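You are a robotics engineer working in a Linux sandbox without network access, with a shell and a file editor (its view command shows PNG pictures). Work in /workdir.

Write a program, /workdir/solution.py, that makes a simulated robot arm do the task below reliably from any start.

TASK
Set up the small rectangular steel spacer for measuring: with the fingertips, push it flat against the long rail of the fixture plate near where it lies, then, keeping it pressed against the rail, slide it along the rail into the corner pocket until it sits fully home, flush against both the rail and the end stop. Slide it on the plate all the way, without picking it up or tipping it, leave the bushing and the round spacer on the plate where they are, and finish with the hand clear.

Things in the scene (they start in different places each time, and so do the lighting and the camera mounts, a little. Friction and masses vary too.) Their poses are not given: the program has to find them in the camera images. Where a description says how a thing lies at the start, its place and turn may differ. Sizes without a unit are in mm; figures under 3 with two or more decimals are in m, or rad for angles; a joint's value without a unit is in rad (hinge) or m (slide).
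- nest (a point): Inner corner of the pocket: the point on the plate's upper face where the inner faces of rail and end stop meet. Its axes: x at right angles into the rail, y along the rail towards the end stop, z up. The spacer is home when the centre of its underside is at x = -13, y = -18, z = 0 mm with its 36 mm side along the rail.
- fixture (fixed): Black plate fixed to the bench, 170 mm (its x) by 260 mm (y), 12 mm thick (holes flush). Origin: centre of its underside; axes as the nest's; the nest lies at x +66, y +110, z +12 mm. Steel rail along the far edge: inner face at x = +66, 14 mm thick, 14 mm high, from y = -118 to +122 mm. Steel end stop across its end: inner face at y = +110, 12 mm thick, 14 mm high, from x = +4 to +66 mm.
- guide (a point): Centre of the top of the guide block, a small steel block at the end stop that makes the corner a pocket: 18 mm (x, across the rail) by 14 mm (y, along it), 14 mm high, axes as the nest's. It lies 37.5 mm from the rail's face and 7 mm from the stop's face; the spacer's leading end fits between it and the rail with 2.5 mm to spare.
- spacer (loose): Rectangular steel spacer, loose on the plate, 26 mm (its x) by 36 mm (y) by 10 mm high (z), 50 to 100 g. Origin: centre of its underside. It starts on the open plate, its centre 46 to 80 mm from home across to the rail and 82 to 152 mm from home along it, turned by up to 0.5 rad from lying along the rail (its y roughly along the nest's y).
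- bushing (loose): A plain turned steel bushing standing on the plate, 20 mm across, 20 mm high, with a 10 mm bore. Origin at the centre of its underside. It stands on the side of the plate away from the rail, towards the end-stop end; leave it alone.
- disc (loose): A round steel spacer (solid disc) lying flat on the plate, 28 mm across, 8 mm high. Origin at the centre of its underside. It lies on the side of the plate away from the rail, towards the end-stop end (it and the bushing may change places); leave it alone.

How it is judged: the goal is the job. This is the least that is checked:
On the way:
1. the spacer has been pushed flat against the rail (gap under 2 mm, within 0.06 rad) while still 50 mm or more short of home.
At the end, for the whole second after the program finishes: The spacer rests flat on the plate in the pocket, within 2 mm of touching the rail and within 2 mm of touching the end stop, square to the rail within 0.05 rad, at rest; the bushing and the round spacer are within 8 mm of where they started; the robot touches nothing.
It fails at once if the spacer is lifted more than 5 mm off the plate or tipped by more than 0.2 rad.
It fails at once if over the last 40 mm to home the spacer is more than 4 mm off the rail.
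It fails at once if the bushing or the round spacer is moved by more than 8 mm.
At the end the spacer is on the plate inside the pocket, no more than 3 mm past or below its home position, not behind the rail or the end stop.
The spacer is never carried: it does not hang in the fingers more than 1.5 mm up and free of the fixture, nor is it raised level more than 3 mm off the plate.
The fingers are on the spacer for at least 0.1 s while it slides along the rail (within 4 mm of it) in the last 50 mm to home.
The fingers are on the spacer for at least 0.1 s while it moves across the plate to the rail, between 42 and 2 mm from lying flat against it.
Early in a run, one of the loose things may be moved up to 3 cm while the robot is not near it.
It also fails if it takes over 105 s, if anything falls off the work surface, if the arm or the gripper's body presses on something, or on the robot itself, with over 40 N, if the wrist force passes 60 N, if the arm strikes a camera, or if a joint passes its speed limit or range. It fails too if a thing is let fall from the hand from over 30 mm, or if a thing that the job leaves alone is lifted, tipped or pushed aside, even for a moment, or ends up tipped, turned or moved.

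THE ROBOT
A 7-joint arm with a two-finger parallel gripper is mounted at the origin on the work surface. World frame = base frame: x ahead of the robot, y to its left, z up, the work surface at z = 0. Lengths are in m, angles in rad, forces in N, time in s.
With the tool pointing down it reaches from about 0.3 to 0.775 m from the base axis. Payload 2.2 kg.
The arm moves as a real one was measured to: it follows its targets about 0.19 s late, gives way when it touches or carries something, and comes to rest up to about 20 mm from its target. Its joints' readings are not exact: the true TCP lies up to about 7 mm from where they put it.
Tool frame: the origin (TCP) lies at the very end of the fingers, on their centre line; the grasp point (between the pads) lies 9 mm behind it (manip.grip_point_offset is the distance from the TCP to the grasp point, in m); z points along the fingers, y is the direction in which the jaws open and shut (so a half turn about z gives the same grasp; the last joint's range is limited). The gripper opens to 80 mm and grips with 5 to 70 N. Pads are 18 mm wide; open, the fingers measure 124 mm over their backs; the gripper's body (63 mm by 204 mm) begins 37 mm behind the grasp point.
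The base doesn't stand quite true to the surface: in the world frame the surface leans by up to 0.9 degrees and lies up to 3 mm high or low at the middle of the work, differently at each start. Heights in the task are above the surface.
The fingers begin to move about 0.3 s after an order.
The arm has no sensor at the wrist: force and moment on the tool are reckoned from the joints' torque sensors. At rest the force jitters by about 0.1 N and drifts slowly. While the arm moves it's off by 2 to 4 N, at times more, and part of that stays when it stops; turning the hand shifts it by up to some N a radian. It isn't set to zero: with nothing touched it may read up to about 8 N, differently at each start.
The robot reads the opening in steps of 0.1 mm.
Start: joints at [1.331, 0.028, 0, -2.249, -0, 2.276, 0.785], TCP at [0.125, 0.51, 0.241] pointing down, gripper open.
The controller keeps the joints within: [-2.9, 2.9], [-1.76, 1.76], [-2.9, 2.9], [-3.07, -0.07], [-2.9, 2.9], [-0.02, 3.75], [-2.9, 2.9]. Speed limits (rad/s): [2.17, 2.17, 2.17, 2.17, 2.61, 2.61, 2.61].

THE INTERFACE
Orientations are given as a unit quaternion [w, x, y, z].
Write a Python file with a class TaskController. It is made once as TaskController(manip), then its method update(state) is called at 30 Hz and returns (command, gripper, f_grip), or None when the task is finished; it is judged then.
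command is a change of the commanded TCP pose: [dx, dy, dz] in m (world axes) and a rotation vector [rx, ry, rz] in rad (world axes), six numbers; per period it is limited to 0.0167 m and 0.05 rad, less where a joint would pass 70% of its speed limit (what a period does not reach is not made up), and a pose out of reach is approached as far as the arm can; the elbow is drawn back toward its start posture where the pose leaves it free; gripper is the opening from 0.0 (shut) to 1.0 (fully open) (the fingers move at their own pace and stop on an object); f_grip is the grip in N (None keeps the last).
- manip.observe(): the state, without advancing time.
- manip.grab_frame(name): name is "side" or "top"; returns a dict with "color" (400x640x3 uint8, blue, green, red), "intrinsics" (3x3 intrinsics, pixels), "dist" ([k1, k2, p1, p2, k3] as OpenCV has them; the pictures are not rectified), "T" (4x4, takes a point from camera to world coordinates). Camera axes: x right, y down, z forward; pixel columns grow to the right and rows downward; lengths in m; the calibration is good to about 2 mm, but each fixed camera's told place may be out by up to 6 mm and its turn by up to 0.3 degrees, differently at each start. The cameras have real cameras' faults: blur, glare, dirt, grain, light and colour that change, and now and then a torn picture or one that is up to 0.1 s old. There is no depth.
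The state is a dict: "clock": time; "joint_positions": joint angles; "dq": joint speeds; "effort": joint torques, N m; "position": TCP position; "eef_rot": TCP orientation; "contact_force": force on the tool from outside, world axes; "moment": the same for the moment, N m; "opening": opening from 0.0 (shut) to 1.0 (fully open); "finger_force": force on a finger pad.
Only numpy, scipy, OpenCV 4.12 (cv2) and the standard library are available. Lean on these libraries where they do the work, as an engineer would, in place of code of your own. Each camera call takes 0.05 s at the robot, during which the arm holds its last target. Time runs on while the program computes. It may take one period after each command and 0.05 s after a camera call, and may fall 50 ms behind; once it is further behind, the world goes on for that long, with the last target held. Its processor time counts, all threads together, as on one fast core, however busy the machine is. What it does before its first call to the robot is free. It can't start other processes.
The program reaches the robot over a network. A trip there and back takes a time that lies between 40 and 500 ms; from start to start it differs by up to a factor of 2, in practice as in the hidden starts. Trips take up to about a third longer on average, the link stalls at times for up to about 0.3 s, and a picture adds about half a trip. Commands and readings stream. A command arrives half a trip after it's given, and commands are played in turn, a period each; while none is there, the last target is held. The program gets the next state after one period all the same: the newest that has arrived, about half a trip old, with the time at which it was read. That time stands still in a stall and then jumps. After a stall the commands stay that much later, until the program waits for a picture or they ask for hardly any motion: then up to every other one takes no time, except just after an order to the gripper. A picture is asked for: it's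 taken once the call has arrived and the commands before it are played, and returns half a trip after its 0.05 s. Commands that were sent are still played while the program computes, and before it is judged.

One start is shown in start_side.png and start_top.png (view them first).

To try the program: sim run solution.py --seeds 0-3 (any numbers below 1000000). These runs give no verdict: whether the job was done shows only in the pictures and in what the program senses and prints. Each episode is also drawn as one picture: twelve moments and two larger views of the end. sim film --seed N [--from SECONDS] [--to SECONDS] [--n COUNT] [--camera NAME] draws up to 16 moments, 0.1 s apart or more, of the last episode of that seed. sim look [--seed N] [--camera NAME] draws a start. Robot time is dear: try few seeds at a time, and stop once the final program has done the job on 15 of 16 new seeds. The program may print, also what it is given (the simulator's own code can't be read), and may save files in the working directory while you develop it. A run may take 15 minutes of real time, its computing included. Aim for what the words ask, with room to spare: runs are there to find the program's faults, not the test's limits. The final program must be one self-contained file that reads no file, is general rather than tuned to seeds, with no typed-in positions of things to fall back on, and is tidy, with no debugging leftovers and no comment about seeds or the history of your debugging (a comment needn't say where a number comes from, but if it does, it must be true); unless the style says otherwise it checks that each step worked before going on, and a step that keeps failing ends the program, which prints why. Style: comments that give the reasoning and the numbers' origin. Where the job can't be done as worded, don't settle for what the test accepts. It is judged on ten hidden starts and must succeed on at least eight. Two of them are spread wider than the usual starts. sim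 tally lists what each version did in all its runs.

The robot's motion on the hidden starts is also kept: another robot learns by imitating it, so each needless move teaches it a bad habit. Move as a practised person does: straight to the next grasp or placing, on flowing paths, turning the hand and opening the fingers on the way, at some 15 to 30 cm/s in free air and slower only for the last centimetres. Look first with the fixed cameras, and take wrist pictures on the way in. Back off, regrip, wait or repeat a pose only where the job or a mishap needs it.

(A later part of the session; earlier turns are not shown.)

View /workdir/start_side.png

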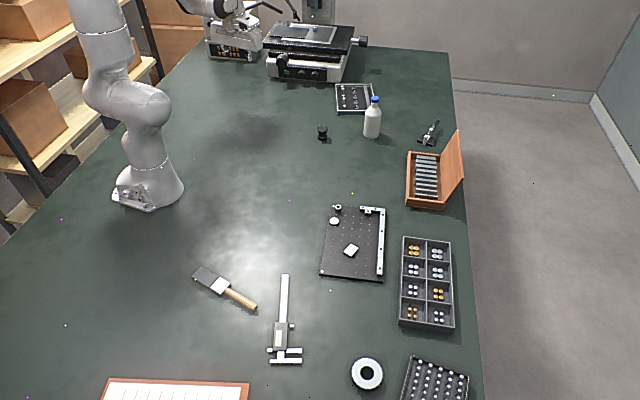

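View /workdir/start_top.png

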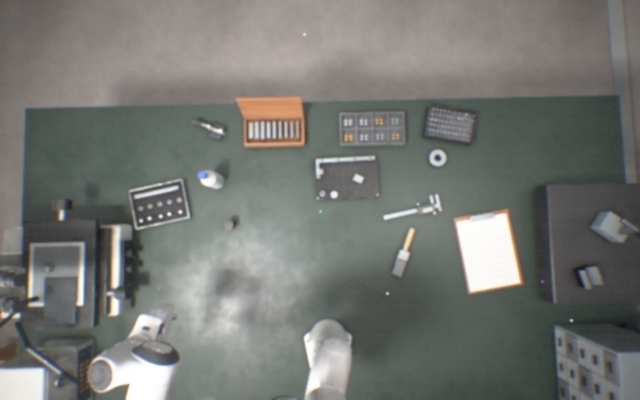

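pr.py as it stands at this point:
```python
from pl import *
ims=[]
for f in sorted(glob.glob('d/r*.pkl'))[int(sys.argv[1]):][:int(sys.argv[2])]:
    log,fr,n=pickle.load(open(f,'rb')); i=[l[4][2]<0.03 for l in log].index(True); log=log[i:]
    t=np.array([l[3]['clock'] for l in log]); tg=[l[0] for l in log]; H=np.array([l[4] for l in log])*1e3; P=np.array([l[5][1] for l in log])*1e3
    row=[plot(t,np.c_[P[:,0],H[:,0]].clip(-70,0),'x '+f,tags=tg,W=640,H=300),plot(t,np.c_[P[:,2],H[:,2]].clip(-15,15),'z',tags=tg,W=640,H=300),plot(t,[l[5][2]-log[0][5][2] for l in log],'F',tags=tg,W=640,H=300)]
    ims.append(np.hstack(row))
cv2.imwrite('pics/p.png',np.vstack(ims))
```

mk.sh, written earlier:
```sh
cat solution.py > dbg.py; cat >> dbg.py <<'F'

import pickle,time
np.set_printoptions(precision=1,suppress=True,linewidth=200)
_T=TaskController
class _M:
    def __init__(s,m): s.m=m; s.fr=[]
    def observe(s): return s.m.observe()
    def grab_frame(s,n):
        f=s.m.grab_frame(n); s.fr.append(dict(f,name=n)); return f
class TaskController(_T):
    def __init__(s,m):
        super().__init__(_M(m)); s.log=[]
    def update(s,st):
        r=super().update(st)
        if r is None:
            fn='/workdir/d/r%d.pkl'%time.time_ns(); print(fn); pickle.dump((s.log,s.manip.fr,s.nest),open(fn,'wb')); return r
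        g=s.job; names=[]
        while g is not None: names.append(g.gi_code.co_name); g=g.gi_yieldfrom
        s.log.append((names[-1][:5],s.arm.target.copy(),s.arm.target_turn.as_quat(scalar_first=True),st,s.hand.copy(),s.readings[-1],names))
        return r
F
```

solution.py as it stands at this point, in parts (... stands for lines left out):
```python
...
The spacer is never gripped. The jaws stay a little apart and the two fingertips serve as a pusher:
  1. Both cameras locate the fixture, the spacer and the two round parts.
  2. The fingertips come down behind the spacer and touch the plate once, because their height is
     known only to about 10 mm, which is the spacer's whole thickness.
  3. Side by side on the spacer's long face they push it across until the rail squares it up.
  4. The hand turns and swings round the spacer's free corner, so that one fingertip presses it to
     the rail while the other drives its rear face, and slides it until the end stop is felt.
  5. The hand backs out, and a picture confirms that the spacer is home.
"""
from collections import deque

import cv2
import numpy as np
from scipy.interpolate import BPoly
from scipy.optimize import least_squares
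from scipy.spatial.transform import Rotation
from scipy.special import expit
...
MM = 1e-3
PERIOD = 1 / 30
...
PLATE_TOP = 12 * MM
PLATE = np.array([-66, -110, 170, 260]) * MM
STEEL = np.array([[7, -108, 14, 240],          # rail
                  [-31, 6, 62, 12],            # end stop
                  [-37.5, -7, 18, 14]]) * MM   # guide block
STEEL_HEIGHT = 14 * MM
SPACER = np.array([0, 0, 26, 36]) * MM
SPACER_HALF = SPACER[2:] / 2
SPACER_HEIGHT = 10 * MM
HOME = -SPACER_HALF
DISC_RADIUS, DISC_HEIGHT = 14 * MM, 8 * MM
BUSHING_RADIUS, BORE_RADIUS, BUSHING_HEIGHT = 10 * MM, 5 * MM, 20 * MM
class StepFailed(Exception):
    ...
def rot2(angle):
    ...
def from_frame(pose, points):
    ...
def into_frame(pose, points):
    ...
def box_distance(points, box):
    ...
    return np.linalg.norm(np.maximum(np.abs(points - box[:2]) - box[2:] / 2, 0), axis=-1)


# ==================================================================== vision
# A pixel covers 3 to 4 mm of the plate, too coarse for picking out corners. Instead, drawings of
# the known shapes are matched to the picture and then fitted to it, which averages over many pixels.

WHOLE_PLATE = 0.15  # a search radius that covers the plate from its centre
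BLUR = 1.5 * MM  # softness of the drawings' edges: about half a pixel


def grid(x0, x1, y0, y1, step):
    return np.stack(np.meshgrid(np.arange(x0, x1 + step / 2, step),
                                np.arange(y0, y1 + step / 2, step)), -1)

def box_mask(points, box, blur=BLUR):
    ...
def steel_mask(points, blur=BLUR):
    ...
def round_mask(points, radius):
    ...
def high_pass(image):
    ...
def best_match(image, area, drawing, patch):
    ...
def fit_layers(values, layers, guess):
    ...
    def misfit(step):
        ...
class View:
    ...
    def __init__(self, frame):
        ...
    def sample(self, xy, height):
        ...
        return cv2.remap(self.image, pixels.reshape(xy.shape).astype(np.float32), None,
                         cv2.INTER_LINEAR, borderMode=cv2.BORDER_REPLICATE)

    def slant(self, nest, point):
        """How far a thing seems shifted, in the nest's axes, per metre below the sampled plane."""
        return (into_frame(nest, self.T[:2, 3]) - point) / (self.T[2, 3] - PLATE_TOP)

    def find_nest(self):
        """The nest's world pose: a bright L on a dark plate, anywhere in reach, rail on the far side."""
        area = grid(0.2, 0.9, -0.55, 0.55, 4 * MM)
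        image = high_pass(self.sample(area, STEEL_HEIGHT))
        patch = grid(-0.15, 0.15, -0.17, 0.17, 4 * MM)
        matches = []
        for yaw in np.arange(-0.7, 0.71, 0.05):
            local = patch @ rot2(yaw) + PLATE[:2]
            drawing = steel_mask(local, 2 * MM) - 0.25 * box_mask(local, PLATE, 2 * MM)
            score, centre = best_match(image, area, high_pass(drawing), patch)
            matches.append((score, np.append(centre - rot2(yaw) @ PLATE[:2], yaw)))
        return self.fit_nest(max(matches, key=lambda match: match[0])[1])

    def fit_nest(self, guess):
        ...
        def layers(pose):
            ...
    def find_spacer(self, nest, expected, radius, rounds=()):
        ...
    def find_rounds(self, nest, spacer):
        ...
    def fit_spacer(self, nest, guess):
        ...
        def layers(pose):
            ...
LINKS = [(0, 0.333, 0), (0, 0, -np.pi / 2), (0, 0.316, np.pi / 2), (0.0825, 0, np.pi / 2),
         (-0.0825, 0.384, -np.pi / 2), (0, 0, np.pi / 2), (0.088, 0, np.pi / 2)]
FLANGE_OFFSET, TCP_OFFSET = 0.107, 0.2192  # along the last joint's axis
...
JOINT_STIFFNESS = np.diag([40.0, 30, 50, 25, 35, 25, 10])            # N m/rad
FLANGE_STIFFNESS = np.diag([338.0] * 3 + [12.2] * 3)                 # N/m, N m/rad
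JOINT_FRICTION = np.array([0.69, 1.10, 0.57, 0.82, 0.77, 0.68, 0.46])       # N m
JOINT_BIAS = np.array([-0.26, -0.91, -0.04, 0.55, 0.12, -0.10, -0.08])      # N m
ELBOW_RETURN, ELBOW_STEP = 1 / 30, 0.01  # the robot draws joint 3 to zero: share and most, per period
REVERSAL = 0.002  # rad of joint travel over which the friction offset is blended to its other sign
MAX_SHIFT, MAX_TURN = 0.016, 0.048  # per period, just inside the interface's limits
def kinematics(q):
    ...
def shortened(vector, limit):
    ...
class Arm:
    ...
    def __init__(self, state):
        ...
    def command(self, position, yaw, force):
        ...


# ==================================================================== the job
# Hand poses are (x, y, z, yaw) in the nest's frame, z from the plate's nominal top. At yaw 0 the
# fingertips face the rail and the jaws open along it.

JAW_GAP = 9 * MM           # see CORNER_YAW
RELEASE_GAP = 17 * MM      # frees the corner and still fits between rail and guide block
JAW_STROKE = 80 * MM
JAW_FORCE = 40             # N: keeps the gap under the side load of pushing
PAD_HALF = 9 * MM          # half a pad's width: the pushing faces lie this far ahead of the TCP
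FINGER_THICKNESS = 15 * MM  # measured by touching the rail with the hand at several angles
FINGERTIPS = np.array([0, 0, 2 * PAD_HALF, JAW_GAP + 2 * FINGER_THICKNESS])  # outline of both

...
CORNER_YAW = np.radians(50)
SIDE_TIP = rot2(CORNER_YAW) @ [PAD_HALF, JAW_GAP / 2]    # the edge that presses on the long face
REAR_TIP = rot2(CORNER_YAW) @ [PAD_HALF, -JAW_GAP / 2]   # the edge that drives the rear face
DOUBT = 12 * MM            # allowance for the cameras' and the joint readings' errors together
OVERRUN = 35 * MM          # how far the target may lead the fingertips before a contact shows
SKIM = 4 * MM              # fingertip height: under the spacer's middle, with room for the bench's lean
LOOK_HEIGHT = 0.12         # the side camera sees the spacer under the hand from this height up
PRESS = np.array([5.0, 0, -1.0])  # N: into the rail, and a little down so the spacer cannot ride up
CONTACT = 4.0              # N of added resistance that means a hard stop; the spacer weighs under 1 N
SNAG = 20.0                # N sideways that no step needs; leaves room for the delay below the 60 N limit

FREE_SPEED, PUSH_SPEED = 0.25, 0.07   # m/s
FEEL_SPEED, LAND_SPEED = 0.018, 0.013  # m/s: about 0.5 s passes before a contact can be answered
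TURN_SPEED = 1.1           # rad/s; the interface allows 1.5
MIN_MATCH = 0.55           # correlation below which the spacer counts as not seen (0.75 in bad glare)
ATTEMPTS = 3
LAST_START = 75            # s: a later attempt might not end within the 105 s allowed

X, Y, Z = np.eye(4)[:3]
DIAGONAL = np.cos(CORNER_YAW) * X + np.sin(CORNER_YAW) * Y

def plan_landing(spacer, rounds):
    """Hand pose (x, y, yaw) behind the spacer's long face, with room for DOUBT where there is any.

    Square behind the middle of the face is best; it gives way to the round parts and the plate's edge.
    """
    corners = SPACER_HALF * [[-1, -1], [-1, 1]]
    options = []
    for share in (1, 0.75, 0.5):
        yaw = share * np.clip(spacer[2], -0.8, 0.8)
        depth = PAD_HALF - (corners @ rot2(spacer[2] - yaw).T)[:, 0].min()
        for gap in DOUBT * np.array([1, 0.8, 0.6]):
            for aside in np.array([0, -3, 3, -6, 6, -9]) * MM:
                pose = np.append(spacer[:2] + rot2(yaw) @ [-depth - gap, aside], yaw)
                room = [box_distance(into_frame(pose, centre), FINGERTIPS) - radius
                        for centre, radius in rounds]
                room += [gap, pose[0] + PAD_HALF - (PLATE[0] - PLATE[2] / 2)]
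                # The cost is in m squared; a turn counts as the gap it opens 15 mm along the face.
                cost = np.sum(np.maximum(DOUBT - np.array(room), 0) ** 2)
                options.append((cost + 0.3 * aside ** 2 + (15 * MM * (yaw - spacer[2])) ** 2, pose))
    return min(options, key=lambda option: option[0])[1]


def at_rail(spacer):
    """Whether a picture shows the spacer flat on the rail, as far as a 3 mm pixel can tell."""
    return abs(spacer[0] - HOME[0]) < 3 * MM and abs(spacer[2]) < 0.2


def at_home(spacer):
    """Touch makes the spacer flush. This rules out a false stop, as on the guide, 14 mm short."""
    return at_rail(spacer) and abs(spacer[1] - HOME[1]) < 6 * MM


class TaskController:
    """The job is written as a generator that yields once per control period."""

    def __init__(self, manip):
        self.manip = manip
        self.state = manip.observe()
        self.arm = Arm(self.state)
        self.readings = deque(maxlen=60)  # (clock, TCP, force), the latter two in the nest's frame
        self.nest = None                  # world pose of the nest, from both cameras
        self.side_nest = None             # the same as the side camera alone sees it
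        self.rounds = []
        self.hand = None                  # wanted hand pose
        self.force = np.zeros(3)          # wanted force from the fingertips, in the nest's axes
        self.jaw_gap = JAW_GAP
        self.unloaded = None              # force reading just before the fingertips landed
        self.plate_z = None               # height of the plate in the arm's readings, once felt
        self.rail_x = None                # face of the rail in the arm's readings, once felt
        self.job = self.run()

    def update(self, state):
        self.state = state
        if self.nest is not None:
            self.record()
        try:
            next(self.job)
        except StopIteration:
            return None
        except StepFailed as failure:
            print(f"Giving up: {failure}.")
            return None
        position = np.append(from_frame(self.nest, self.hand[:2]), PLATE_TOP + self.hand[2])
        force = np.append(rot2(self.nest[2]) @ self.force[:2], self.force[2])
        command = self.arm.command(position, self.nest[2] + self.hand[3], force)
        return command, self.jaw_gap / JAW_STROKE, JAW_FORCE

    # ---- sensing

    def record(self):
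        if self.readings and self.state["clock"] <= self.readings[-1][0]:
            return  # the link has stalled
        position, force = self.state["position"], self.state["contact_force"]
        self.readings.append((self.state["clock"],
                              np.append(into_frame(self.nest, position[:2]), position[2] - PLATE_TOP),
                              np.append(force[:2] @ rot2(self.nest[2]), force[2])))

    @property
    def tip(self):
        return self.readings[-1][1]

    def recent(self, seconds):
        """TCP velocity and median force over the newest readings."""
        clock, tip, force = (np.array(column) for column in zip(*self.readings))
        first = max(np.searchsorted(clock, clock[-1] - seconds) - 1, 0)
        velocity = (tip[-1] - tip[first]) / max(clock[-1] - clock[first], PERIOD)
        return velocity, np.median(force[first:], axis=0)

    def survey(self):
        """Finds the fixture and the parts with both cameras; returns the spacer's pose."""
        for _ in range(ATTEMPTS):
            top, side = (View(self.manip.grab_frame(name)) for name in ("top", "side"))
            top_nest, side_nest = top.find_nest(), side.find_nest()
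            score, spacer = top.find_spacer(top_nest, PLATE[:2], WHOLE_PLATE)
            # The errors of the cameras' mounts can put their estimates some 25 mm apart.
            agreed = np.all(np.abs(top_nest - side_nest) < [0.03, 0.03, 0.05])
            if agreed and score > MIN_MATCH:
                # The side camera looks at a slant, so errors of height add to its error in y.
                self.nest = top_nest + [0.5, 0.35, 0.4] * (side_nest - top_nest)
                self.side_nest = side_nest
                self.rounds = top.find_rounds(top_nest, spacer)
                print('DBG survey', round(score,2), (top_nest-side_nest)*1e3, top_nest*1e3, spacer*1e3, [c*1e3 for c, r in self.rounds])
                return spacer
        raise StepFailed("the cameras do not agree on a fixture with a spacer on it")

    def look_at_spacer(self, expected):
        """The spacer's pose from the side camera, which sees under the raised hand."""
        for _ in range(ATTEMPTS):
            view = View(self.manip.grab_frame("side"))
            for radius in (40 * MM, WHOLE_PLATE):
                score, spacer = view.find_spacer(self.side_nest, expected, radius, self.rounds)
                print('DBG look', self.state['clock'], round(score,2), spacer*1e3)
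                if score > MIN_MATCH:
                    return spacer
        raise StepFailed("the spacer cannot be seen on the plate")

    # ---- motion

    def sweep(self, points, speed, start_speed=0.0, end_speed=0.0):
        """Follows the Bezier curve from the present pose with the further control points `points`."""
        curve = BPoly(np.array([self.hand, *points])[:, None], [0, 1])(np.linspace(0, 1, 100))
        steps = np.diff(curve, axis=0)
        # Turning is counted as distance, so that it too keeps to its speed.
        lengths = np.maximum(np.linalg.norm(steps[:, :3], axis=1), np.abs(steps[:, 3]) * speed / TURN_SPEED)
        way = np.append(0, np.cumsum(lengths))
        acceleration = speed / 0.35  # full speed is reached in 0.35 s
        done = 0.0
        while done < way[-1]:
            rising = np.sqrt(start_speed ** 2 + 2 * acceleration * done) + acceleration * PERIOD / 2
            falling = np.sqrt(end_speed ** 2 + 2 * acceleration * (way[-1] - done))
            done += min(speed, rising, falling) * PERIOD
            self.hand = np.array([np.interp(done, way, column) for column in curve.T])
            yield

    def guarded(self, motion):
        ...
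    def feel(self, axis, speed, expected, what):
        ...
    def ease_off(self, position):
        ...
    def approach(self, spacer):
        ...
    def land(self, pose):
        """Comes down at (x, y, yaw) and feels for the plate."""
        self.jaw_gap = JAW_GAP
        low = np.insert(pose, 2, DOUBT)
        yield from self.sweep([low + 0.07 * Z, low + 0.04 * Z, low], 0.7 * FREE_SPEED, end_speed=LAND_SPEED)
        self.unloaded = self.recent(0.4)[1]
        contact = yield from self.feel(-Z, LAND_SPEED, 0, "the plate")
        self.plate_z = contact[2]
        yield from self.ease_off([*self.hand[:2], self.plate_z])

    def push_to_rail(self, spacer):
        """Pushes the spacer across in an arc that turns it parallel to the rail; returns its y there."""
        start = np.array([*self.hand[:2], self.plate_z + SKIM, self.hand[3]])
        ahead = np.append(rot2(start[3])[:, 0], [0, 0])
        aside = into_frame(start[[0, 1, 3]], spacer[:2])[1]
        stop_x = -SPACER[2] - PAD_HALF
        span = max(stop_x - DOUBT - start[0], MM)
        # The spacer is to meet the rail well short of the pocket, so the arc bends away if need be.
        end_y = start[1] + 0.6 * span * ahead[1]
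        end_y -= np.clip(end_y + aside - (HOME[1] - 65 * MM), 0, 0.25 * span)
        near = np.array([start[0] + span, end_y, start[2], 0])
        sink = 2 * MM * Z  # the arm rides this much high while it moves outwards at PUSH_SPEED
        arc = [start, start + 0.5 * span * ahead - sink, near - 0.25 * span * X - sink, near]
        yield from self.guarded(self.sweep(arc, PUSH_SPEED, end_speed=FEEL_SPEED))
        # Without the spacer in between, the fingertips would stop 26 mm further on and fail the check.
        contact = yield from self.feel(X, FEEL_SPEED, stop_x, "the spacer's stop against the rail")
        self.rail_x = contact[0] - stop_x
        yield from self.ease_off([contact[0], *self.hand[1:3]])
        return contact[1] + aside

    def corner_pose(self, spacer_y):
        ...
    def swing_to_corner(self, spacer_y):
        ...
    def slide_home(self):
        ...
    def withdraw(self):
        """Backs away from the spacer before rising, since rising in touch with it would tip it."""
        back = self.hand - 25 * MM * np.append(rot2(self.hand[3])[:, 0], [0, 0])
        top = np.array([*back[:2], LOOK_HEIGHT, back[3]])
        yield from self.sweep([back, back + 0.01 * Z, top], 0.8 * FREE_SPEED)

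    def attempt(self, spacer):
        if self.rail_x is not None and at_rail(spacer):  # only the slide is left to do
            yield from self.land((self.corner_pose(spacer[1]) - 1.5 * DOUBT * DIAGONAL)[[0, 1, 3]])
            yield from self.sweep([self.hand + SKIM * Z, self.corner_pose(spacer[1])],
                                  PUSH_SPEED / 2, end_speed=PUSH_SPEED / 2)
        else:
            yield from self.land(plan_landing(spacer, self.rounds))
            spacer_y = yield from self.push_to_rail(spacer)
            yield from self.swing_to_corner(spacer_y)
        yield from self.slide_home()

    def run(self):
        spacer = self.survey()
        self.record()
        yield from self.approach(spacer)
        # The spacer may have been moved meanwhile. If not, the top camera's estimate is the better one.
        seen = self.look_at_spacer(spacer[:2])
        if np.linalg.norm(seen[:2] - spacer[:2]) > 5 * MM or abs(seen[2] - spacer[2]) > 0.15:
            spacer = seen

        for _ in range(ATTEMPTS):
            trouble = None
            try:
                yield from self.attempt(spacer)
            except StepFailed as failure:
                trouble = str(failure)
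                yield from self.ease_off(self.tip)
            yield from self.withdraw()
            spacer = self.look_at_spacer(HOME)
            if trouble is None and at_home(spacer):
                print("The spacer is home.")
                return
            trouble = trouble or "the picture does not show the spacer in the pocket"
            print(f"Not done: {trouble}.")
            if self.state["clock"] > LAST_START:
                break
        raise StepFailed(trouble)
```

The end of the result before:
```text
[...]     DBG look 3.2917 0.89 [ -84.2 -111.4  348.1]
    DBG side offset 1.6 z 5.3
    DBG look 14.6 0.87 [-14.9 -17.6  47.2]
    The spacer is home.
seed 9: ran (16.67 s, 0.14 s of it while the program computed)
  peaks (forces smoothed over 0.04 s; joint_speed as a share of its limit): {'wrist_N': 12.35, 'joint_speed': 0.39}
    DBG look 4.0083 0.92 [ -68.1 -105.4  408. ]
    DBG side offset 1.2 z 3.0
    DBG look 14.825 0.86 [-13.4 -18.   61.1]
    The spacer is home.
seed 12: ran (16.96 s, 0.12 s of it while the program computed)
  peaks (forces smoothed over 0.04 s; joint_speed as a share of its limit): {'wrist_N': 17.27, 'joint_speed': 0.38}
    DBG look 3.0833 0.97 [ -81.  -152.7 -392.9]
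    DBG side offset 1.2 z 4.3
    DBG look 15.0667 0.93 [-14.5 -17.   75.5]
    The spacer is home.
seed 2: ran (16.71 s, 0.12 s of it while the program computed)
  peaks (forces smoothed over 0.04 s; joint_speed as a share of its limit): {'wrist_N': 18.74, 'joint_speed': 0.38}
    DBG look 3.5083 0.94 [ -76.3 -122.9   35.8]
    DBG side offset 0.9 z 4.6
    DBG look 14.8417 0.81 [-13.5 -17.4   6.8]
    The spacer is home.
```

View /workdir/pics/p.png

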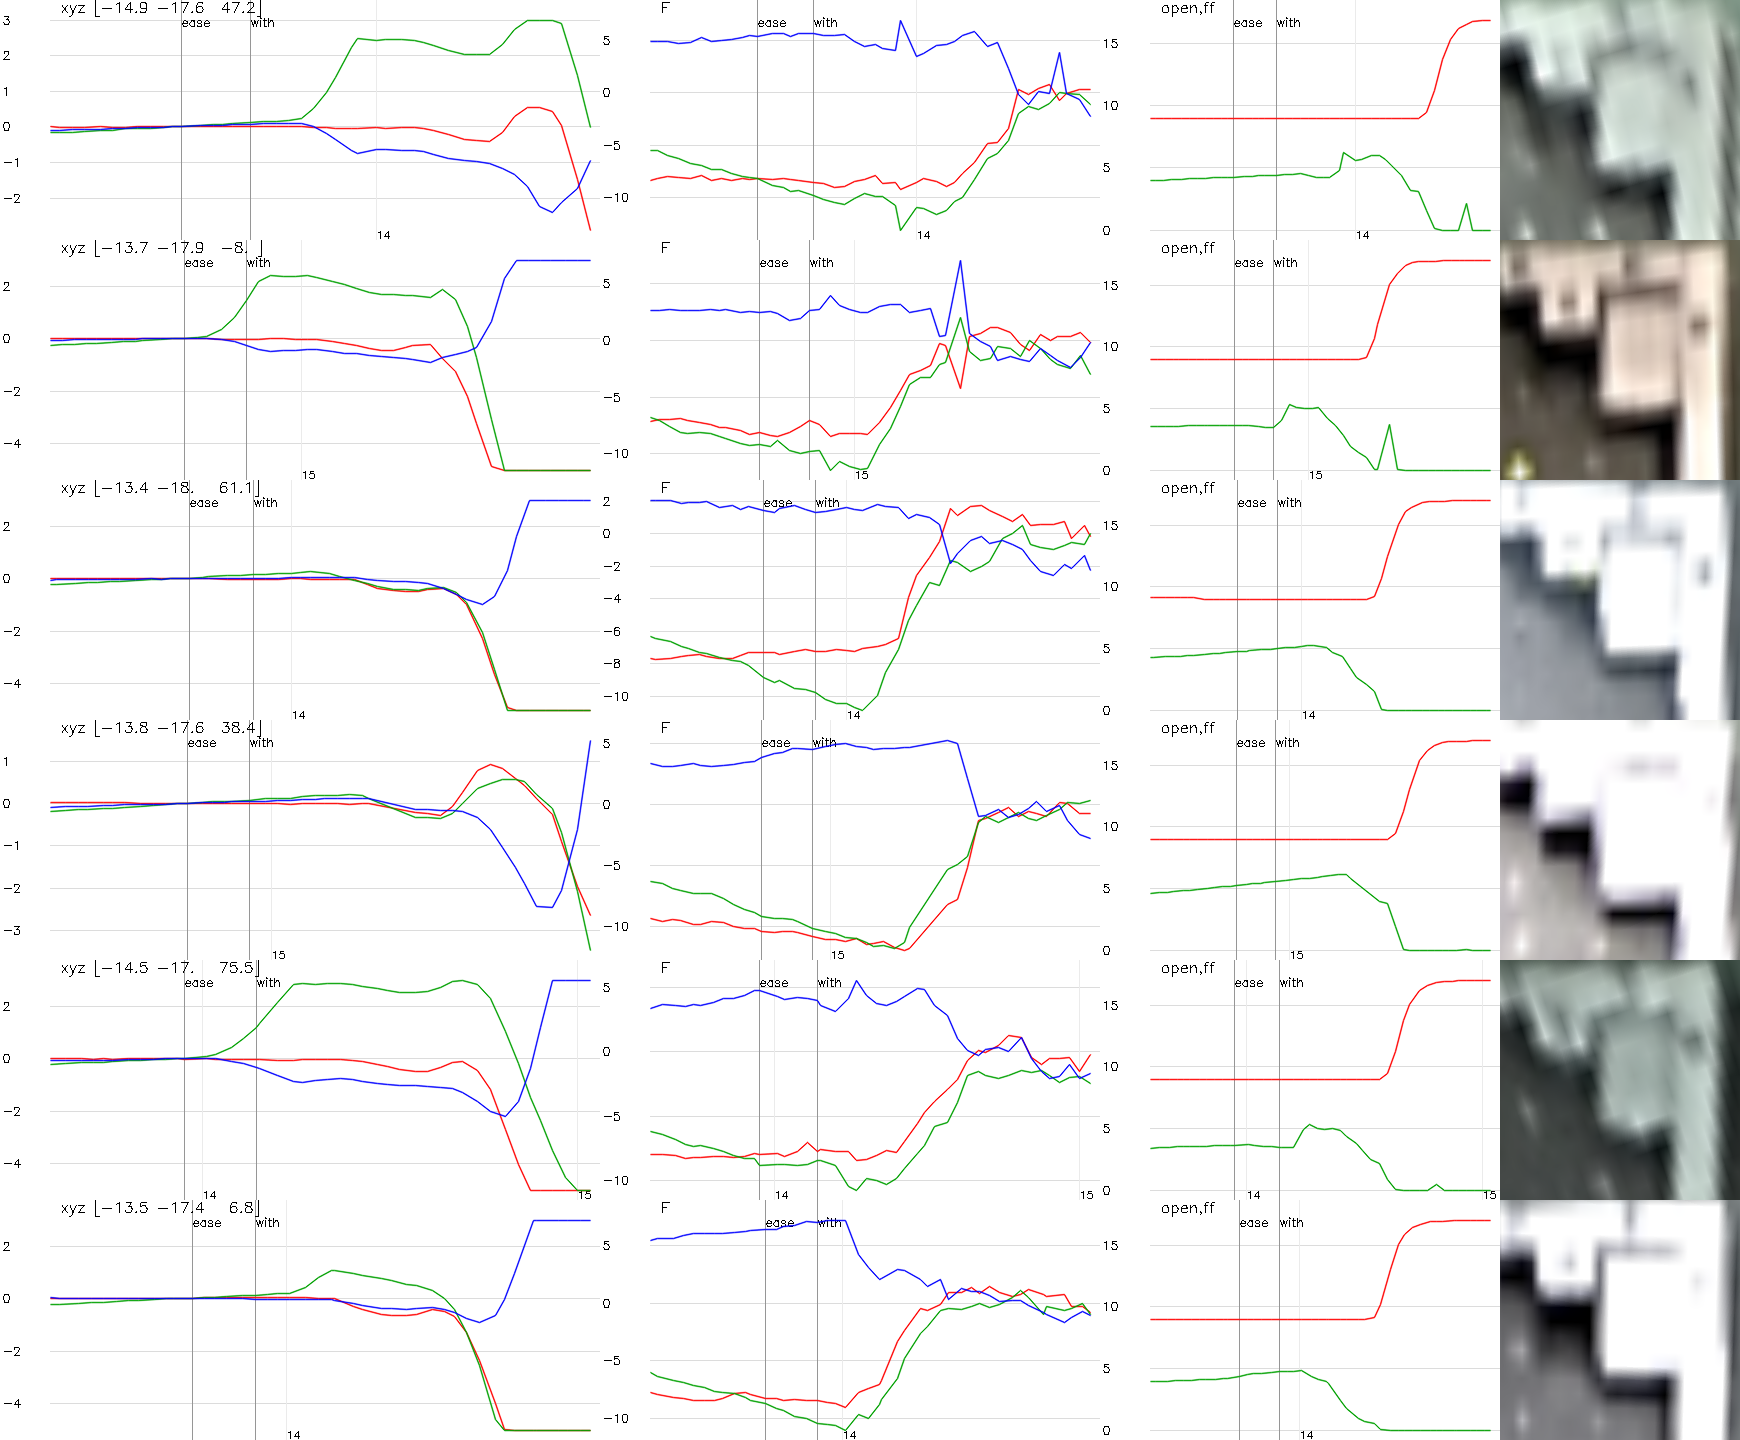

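```bash
cd /workdir; sed -i 's/RELEASE_GAP = 17/RELEASE_GAP = 15/' solution.py; sh mk.sh; cp dbg.py ex4.py; cat >> ex4.py <<'E'
_ah=at_home; _n=[0]
def at_home(s):
    _n[0]+=1
    if _n[0]==1:
        s[1]-=0.008; return False   # force a second, face-first press
    return _ah(s)
E
sim run ex4.py --seeds 5,7,9,12 | grep -e seed.*ran -e peaks -e side -e look -e home -e Not -e felt -e Giv
```

```text
seed 5: ran (23.4 s, 0.14 s of it while the program computed)
  peaks (forces smoothed over 0.04 s; joint_speed as a share of its limit): {'wrist_N': 18.41, 'joint_speed': 0.4}
    DBG look 3.8583 0.84 [ -63.1 -146.8  -53.6]
    DBG felt the plate 6.675 [ -98.3 -141.7    4.2] -4.2 [-3.3 -0.7  5.8]
    DBG felt the spacer's stop against the rail 9.75 [ -30.  -142.1    8.6] 5.0 [-4.3  0.   2.9]
    DBG felt the end stop 14.775 [-22.6 -44.1   9.3] -4.1 [-1.4 -4.4  0.9]
    DBG side offset 0.7 z 5.1
    DBG look 15.8833 0.67 [-13.8 -17.6  38.4]
    Not done: the picture does not show the spacer in the pocket.
    DBG felt the plate 18.3417 [-28.2 -56.7   6.3] -6.3 [-3.3 -0.5  4.5]
    DBG felt the end stop 20.275 [-22.6 -50.8   7. ] -10.8 [-8.6 -4.2  1.6]
    DBG side offset 0.8 z 0.7
    DBG look 21.3667 0.66 [-13.8 -17.8  37.7]
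    The spacer is home.
seed 7: ran (21.59 s, 0.12 s of it while the program computed)
  peaks (forces smoothed over 0.04 s; joint_speed as a share of its limit): {'wrist_N': 25.33, 'joint_speed': 0.39}
    DBG look 3.2917 0.89 [ -84.2 -111.4  348.1]
    DBG felt the plate 5.7 [-114.8 -120.8    6.4] -6.4 [-4.6 -2.5  9.4]
    DBG felt the spacer's stop against the rail 9.0333 [ -29.  -107.3   10.8] 6.0 [-4.7 -0.2  1.4]
    DBG felt the end stop 13.4833 [-20.8 -44.4  11.7] -4.4 [-2.3 -4.3  3. ]
    DBG side offset 1.6 z 5.3
    DBG look 14.6 0.87 [-14.9 -17.6  46.7]
    Not done: the picture does not show the spacer in the pocket.
    DBG felt the plate 16.9167 [-27.8 -56.3   8.8] -8.8 [-2.5 -2.4  5.1]
    DBG felt the end stop 18.6833 [-21.  -48.2   9.5] -8.2 [-9.4 -4.1  2.8]
    DBG side offset 1.4 z 0.7
    DBG look 19.7333 0.87 [-14.9 -17.6  43. ]
    The spacer is home.
seed 9: ran (22.77 s, 0.14 s of it while the program computed)
  peaks (forces smoothed over 0.04 s; joint_speed as a share of its limit): {'wrist_N': 12.35, 'joint_speed': 0.39}
    DBG look 4.0083 0.92 [ -68.1 -105.4  408. ]
    DBG felt the plate 6.6667 [-100.  -119.2    2.6] -2.6 [-2.8  1.3  4.5]
    DBG felt the spacer's stop against the rail 9.4333 [ -33.2 -105.5    6.8] 1.8 [-4.1  0.7  1.9]
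    DBG felt the end stop 13.7333 [-25.3 -43.2   5.7] -3.2 [-0.2 -4.1 -1.1]
    DBG side offset 1.2 z 3.0
    DBG look 14.825 0.86 [-13.4 -18.   61.2]
    Not done: the picture does not show the spacer in the pocket.
    DBG felt the plate 17.725 [-34.9 -61.1   2.1] -2.1 [-2.2 -0.4  4.1]
    DBG felt the end stop 19.825 [-25.3 -48.9   4.6] -8.9 [-7.2 -4.1  2.4]
    DBG side offset 1.2 z 2.4
    DBG look 20.925 0.86 [-13.4 -18.   64.1]
    The spacer is home.
seed 12: ran (22.91 s, 0.12 s of it while the program computed)
  peaks (forces smoothed over 0.04 s; joint_speed as a share of its limit): {'wrist_N': 17.27, 'joint_speed': 0.38}
    DBG look 3.0833 0.97 [ -81.  -152.7 -392.9]
    DBG felt the plate 5.8667 [-111.9 -139.7    1.7] -1.7 [-3.8 -1.8  4.5]
    DBG felt the spacer's stop against the rail 9.0083 [ -28.2 -154.1    6.1] 6.8 [-4.1  0.   2. ]
    DBG felt the end stop 13.95 [-20.3 -42.6   5.9] -2.6 [-1.7 -4.1  2.9]
    DBG side offset 1.2 z 4.3
    DBG look 15.0667 0.93 [-14.5 -17.   76.2]
    Not done: the picture does not show the spacer in the pocket.
    DBG felt the plate 17.85 [-29.1 -58.    3.4] -3.4 [-3.  -2.1  4.2]
    DBG felt the end stop 19.9833 [-16.5 -48.8   5.9] -8.8 [-5.4 -4.5  2. ]
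    DBG side offset 5.1 z 2.5
    DBG look 21.0833 0.93 [-14.6 -17.   69.8]
    The spacer is home.
```

```bash
cd /workdir; python3 - <<'E'
import re
s=open('solution.py').read()
s=''.join(l for l in s.splitlines(True) if 'DBG' not in l)
def rep(a,b):
    global s
    assert a in s,a
    s=s.replace(a,b)
rep('''    def find_nest(self):
        """The nest's world pose: a bright L on a dark plate, anywhere in reach, rail on the far side."""
        area = grid(0.2, 0.9, -0.55, 0.55, 4 * MM)
''','''    def find_nest(self, near=None):
        """The nest's world pose, from the bright L on the dark plate: anywhere in reach, or `near` a pose."""
        if near is None:
            area, yaws = grid(0.2, 0.9, -0.55, 0.55, 4 * MM), np.arange(-0.7, 0.71, 0.05)
        else:
            area = grid(-0.2, 0.2, -0.22, 0.22, 4 * MM) + from_frame(near, PLATE[:2])
            yaws = near[2] + np.arange(-0.1, 0.11, 0.05)
''')
rep("for yaw in np.arange(-0.7, 0.71, 0.05):\n            local","for yaw in yaws:\n            local")
rep("            top_nest, side_nest = top.find_nest(), side.find_nest()\n","            top_nest = top.find_nest()\n            side_nest = side.find_nest(near=top_nest)\n")
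a=s.index("    def look_at_spacer"); b=s.index("    # ---- motion")
s=s[:a]+'''    def look_at_spacer(self, expected, radii):
        """The spacer's pose from the side camera, which sees under the raised hand; None if not seen."""
        for _ in range(ATTEMPTS):
            view = View(self.manip.grab_frame("side"))
            for radius in radii:
                score, spacer = view.find_spacer(self.side_nest, expected, radius, self.rounds)
                if score > MIN_MATCH:
                    return spacer
        return None

'''+s[b:]
rep('''        seen = self.look_at_spacer(spacer[:2])
        if np.linalg.norm(seen[:2] - spacer[:2]) > 5 * MM or abs(seen[2] - spacer[2]) > 0.15:
''','''        seen = self.look_at_spacer(spacer[:2], [NEARBY])
        if seen is not None and np.any(np.abs(seen - spacer) > [4 * MM, 5 * MM, 0.15]):
''')
rep('''            spacer = self.look_at_spacer(HOME)
''','''            spacer = self.look_at_spacer(HOME, [NEARBY, WHOLE_PLATE])
            if spacer is None:
                raise StepFailed("the spacer cannot be seen on the plate")
''')
rep("WHOLE_PLATE = 0.15  # a search radius that covers the plate from its centre\n","WHOLE_PLATE = 0.25  # a search radius that covers the plate from any point on it\nNEARBY = 40 * MM  # a search radius that covers the 30 mm by which a part may be moved\n")
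rep("(0.75 in bad glare)","(0.65 in bad glare)")
rep('''    """Whether a picture shows the spacer flat on the rail, as far as a 3 mm pixel can tell."""
    return abs(spacer[0] - HOME[0]) < 3 * MM and abs(spacer[2]) < 0.2''','''    """Whether a picture shows the spacer on the rail; beside it the fit errs by 2 mm and 0.08 rad."""
    return abs(spacer[0] - HOME[0]) < 5 * MM and abs(spacer[2]) < 0.25''')
rep('''        low = np.insert(pose, 2, DOUBT)
''','''        low = np.insert(pose, 2, DOUBT + 3 * MM)  # braking, the arm overshoots by some 3 mm
''')
rep('''            yield from self.land((self.corner_pose(spacer[1]) - 1.5 * DOUBT * DIAGONAL)[[0, 1, 3]])
''','''            yield from self.land((self.corner_pose(spacer[1]) - 2 * DOUBT * DIAGONAL)[[0, 1, 3]])
''')
rep("  5. The hand backs out,","  5. The jaws open a little, the hand backs out,")
open('solution.py','w').write(s)
E
cat >> mk.sh <<'E'
cat >> dbg.py <<'F'
_feel=_T.feel; _look=_T.look_at_spacer; _sv=_T.survey
def feel(s,axis,sp,ex,what):
    c=yield from _feel(s,axis,sp,ex,what); print('felt',what[-8:],round((c@axis[:3]-ex)*1e3,1),'hand',(c-s.hand[:3])*1e3,'at',c*1e3); return c
def look(s,*a):
    r=_look(s,*a); print('look',s.state['clock'],None if r is None else r*1e3); return r
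def sv(s):
    r=_sv(s); print('survey',s.nest*1e3,r*1e3,[c*1e3 for c,_ in s.rounds]); return r
_T.feel=feel; _T.look_at_spacer=look; _T.survey=sv
F
E
sh mk.sh
cp dbg.py ex5.py; cat >> ex5.py <<'E'
_T.survey=lambda s: sv(s)+[0.018,-0.024,0.2]
E
cp dbg.py ex6.py; cat >> ex6.py <<'E'
_k=[0]
def bad(s,*a):
    _k[0]+=1; r=look(s,*a); return r+[0,-0.03,0] if _k[0]==1 else r
_T.look_at_spacer=bad
E
F='grep -v -e drawn -e printed -e pkl'; sim run ex5.py --seeds 4 | $F;  sim run ex6.py --seeds 8,11 | $F
```

```text
seed 4: ran (17.66 s, 0.08 s of it while the program computed)
  peaks (forces smoothed over 0.04 s; joint_speed as a share of its limit): {'wrist_N': 13.05, 'joint_speed': 0.39}
    survey [ 641.9   12.7 -253.2] [ -72.2 -143.3 -314.4] [array([-127.,  -48.]), array([-117.6,   -6.5])]
    look 3.9667 [ -73.9 -143.9 -347.7]
    felt he plate -6.5 hand [ 0.2 -0.2  7.1] at [-105.7 -132.5    6.5]
    felt the rail 7.0 hand [-15.8   0.5   0.6] at [ -28.  -143.9   11.2]
    felt end stop -2.6 hand [  1.1 -21.8  -0.6] at [-20.3 -42.6   9.9]
    look 15.9167 [-14.8 -16.7 -29.9]
    The spacer is home.
1 run
seed 8: ran (31.24 s, 0.07 s of it while the program computed)
  peaks (forces smoothed over 0.04 s; joint_speed as a share of its limit): {'wrist_N': 13.64, 'joint_speed': 0.49}
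    survey [572.9 212.4 171.8] [ -63.5 -142.6 -123.4] [array([-131.,  -54.]), array([-131.1,   -7.4])]
    look 3.55 [ -62.8 -142.  -138.8]
    felt he plate -2.8 hand [ 0.4 -0.1  7.8] at [ -96.1 -167.4    2.8]
    look 12.1833 [ -27.3  -26.6 1536. ]
    Not done: the spacer's stop against the rail was not felt where the cameras put it.
    felt he plate -2.9 hand [3.4 0.1 6.1] at [-53.7 -57.2   2.9]
    look 20.75 [ -46.4 -136.5 1108.4]
    Not done: the spacer's stop against the rail was not felt where the cameras put it.
    felt he plate -2.9 hand [ 6.1 -1.2  4.8] at [ -67.4 -165.6    2.9]
    look 29.2083 [-23.9 -30.4 -25.8]
    Not done: the spacer's stop against the rail was not felt where the cameras put it.
    Giving up: the spacer's stop against the rail was not felt where the cameras put it.
seed 11: ran (26.08 s, 0.1 s of it while the program computed)
  peaks (forces smoothed over 0.04 s; joint_speed as a share of its limit): {'wrist_N': 18.65, 'joint_speed': 0.37}
    survey [565.4 124.  -90.3] [ -76.8 -106.6 -155. ] [array([-121.,  -56.]), array([-132.9,  -13. ])]
    look 3.6083 [ -77.5 -107.2 -149.6]
    felt he plate 0.7 hand [ 0.9 -0.1  9. ] at [-110.2 -132.2   -0.7]
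    look 12.7917 [ -60.9 -100.4 1048.4]
    Not done: the spacer's stop against the rail was not felt where the cameras put it.
    felt he plate 0.2 hand [3.3 1.5 6.9] at [ -84.1 -126.2   -0.2]
    felt the rail -10.1 hand [-14.3   1.4  -1.3] at [ -45.1 -108.9    2.6]
    felt end stop 3.9 hand [  8.2 -18.3  -1.9] at [-30.2 -36.1   1.9]
    look 24.1333 [-14.2 -16.9  -4.9]
    The spacer is home.
2 run
```

```bash
cd /workdir; python3 - <<'E'
s=open('solution.py').read()
def rep(a,b):
    global s
    assert a in s,a
    s=s.replace(a,b)
rep("expected, radii):","expected, radius):")
rep('''            for radius in radii:
                score, spacer = view.find_spacer(self.side_nest, expected, radius, self.rounds)
                if score > MIN_MATCH:
                    return spacer
''','''            score, spacer = view.find_spacer(self.side_nest, expected, radius, self.rounds)
            if score > MIN_MATCH:
                return spacer
''')
rep("[NEARBY])","NEARBY)")
a=s.index("            spacer = self.look_at_spacer(HOME"); b=s.index("            if self.state[\"clock\"] > LAST")
s=s[:a]+'''            if trouble is None:
                seen = self.look_at_spacer(HOME, NEARBY)
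                if seen is not None and at_home(seen):
                    print("The spacer is home.")
                    return
                trouble = "the picture does not show the spacer in the pocket"
            print(f"Not done: {trouble}.")
            spacer = self.look_at_spacer(PLATE[:2], WHOLE_PLATE)
            if spacer is None:
                raise StepFailed("the spacer cannot be seen on the plate")
'''+s[b:]
rep("WHOLE_PLATE = 0.25  # a search radius that covers the plate from any point on it","WHOLE_PLATE = 0.15  # a search radius that covers the plate from its centre")
rep("share * np.clip(spacer[2], -0.8, 0.8)","share * spacer[2]")
rep('''        top = np.array([*back[:2], LOOK_HEIGHT, back[3]])
        yield from self.sweep([back, back + 0.01 * Z, top], 0.8 * FREE_SPEED)''','''        # It ends above the pocket's mouth, where it hides none of the spacer's way from the side camera.
        top = np.array([*(HOME - 35 * MM), LOOK_HEIGHT, back[3]])
        yield from self.sweep([back, back + 0.01 * Z, back + 0.07 * Z, top], 0.8 * FREE_SPEED)''')
open('solution.py','w').write(s)
E
sh mk.sh; tail -4 ex6.py > t; cat dbg.py t > ex6.py
F='grep -v -e drawn -e printed -e pkl'; sim run ex6.py --seeds 8,11 | $F
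```

```text
seed 8: ran (32.71 s, 0.07 s of it while the program computed)
  peaks (forces smoothed over 0.04 s; joint_speed as a share of its limit): {'wrist_N': 13.64, 'joint_speed': 0.48}
    survey [572.9 212.4 171.8] [ -63.5 -142.6 -123.4] [array([-131.,  -54.]), array([-131.1,   -7.4])]
    look 3.55 [ -62.8 -142.  -138.8]
    felt he plate -2.8 hand [ 0.4 -0.1  7.8] at [ -96.1 -167.4    2.8]
    Not done: the spacer's stop against the rail was not felt where the cameras put it.
    look 12.475 [ -46.4 -136.5 1108.5]
    felt he plate -2.9 hand [3.2 0.1 6.5] at [ -58.3 -166.8    2.9]
    Not done: the spacer's stop against the rail was not felt where the cameras put it.
    look 21.7417 [ -33.8 -128.4 1559.5]
    felt he plate -2.9 hand [5.4 0.  3.9] at [ -28.8 -162.4    2.9]
    Not done: the spacer's stop against the rail was not felt where the cameras put it.
    look 30.675 [ -33.9 -128.4 1559.5]
    Giving up: the spacer's stop against the rail was not felt where the cameras put it.
seed 11: ran (33.98 s, 0.1 s of it while the program computed)
  peaks (forces smoothed over 0.04 s; joint_speed as a share of its limit): {'wrist_N': 18.65, 'joint_speed': 0.46}
    survey [565.4 124.  -90.3] [ -76.8 -106.6 -155. ] [array([-121.,  -56.]), array([-132.9,  -13. ])]
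    look 3.6083 [ -77.5 -107.2 -149.6]
    felt he plate 0.7 hand [ 0.9 -0.1  9. ] at [-110.2 -132.2   -0.7]
    Not done: the spacer's stop against the rail was not felt where the cameras put it.
    look 12.95 [ -61.1  -99.4 1098.1]
    felt he plate 0.0 hand [3.2 0.3 6.6] at [ -73.4 -129.4   -0. ]
    felt the rail -4.8 hand [-10.8   1.9  -2. ] at [ -39.8 -112.     2. ]
    Not done: the end stop was not felt where the cameras put it.
    look 23.5833 [-22.3 -31.  774.5]
    felt he plate -0.3 hand [4.4 0.6 5.2] at [-42.2 -54.2   0.3]
    felt the rail -2.8 hand [-7.2  1.3 -2.9] at [-37.8 -53.3   1.4]
    Not done: the end stop was not felt where the cameras put it.
    look 32.0083 [-22.3 -31.2 733. ]
    Giving up: the end stop was not felt where the cameras put it.
2 run
```

```bash
cd /workdir; python3 - <<'E'
s=open('solution.py').read()
def rep(a,b):
    global s
    assert a in s,a
    s=s.replace(a,b)
rep('''        curve = BPoly(np.array([self.hand, *points])[:, None], [0, 1])(np.linspace(0, 1, 100))
''','''        curve = BPoly(np.array([self.hand, *points])[:, None], [0, 1])(np.linspace(0, 1, 100))
        return self.follow(curve, speed, start_speed, end_speed)

    def follow(self, curve, speed, start_speed=0.0, end_speed=0.0):
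        """Moves along a row of hand poses, speeding up and slowing down evenly."""
''')
a=s.index("    def push_to_rail"); b=s.index("        # Without the spacer in between")
s=s[:a]+'''    def push_to_rail(self, spacer):
        """Pushes the spacer across until the rail stops it; returns its y there."""
        aside = into_frame(self.hand[[0, 1, 3]], spacer[:2])[1]
        yield from self.guarded(self.follow(plan_push(self.hand, spacer), PUSH_SPEED, end_speed=FEEL_SPEED))
        stop_x = -SPACER[2] - PAD_HALF
'''+s[b:]
rep('''def at_rail(spacer):''','''def plan_push(start, spacer):
    """Hand poses from the plate at `start` that leave the spacer parallel to the rail, DOUBT from it.

    The fingertips go straight ahead onto the long face, then turn about the spacer's centre while
    they push, which lets the face stay flat on them even in a tight turn.
    """
    lever = PAD_HALF + SPACER_HALF[0]  # from the TCP to the centre of a spacer that it pushes
    lead_in = into_frame(start[[0, 1, 3]], spacer[:2])[0] - lever + 3 * MM
    straight = from_frame(start[[0, 1, 3]], np.outer(lever + np.linspace(0, lead_in, 30), [1, 0]))

    share = np.linspace(0, 1, 71)[1:]
    yaws = start[3] * (1 + np.cos(np.pi * share)) / 2
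    # The pads' friction easily holds a course 0.3 rad off the face's normal. That is used to go
    # squarely across, or to bear away from the pocket so as to meet the rail well short of it.
    course = -0.2 if spacer[1] > HOME[1] - 70 * MM else 0.0
    courses = np.clip(course, yaws - 0.3, yaws + 0.3)
    arc = np.cumsum(np.column_stack([np.cos(courses), np.sin(courses)]), axis=0)
    arc *= max(HOME[0] - DOUBT - straight[-1, 0], 5 * MM) / arc[-1, 0]

    yaws = np.append(np.full(len(straight), start[3]), yaws)
    tcp = np.vstack([straight, straight[-1] + arc]) - lever * np.column_stack([np.cos(yaws), np.sin(yaws)])
    # The arm rides about 2 mm high at PUSH_SPEED, so the last of SKIM is added only as it slows.
    heights = start[2] + np.interp(np.arange(100), [0, 8, 70, 99], [0, SKIM - MM, SKIM - MM, SKIM])
    return np.column_stack([tcp, heights, yaws])


def at_rail(spacer):''')
open('solution.py','w').write(s)
E
sh mk.sh; cat dbg.py t > ex6.py
F='grep -v -e drawn -e printed -e pkl'; sim run ex6.py --seeds 8,11 | $F; sim run dbg.py --seeds 9,12 | $F; python3 pr.py -2 2
```

View /workdir/pics/p.png

```text
seed 8: ran (27.27 s, 0.07 s of it while the program computed)
  peaks (forces smoothed over 0.04 s; joint_speed as a share of its limit): {'wrist_N': 13.82, 'joint_speed': 0.48}
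    survey [572.9 212.4 171.8] [ -63.5 -142.6 -123.4] [array([-131.,  -54.]), array([-131.1,   -7.4])]
    look 3.55 [ -62.8 -142.  -138.8]
    felt he plate -2.8 hand [ 0.4 -0.1  7.8] at [ -96.1 -167.4    2.8]
    Not done: the spacer's stop against the rail was not felt where the cameras put it.
    look 12.425 [ -46.9 -136.8 1083.8]
    felt he plate -2.9 hand [3.1 0.1 7. ] at [ -59.7 -166.8    2.9]
    felt the rail 3.9 hand [-12.9   0.7  -1.7] at [ -31.1 -127.     5.2]
    felt end stop 1.4 hand [  1.1 -25.   -1.5] at [-23.3 -38.6   5.4]
    look 25.3 [-13.5 -17.7  23. ]
    The spacer is home.
seed 11: ran (27.44 s, 0.1 s of it while the program computed)
  peaks (forces smoothed over 0.04 s; joint_speed as a share of its limit): {'wrist_N': 18.65, 'joint_speed': 0.46}
    survey [565.4 124.  -90.3] [ -76.8 -106.6 -155. ] [array([-121.,  -56.]), array([-132.9,  -13. ])]
    look 3.6083 [ -77.5 -107.2 -149.6]
    felt he plate 0.7 hand [ 0.9 -0.1  9. ] at [-110.2 -132.2   -0.7]
    Not done: the spacer's stop against the rail was not felt where the cameras put it.
    look 12.95 [ -61.6  -98.5 1028.1]
    felt he plate 0.0 hand [3.2 0.6 6.6] at [ -75.9 -127.    -0. ]
    felt the rail 6.4 hand [-12.8   0.4  -1.2] at [-28.6 -85.5   2.8]
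    felt end stop 1.7 hand [  0.9 -22.9  -1.3] at [-21.  -38.3   2.6]
    look 25.475 [-14.2 -16.7  -0.9]
    The spacer is home.
2 run
seed 9: ran (16.83 s, 0.07 s of it while the program computed)
  peaks (forces smoothed over 0.04 s; joint_speed as a share of its limit): {'wrist_N': 12.66, 'joint_speed': 0.39}
    survey [654.2 101.3 168.4] [ -69.  -105.7  409.3] [array([-133.,  -48.]), array([-135.7,  -10.3])]
    look 3.925 [ -68.1 -105.4  409.2]
    felt he plate -2.6 hand [0.1 0.1 8. ] at [-100.  -119.1    2.6]
    felt the rail 1.9 hand [-14.3   1.1   0.1] at [ -33.1 -102.5    6.8]
    felt end stop -3.2 hand [  1.2 -21.8  -1. ] at [-25.3 -43.2   5.6]
    look 14.9917 [-13.4 -18.   65.6]
    The spacer is home.
seed 12: ran (17.03 s, 0.08 s of it while the program computed)
  peaks (forces smoothed over 0.04 s; joint_speed as a share of its limit): {'wrist_N': 17.16, 'joint_speed': 0.38}
    survey [ 555.9  253.6 -192.8] [ -80.9 -152.5 -381.8] [array([-131.,  -54.]), array([-116.7,   -0.1])]
    look 3.0417 [ -81.  -152.5 -394.3]
    felt he plate -1.7 hand [0.6 0.2 7.9] at [-111.8 -139.7    1.7]
    felt the rail 6.8 hand [-13.    0.5   0.5] at [ -28.2 -154.     6.1]
    felt end stop -4.3 hand [  1.2 -20.5   0.3] at [-20.3 -44.3   5.9]
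    look 15.15 [-14.6 -16.8  70.2]
    The spacer is home.
2 run
```

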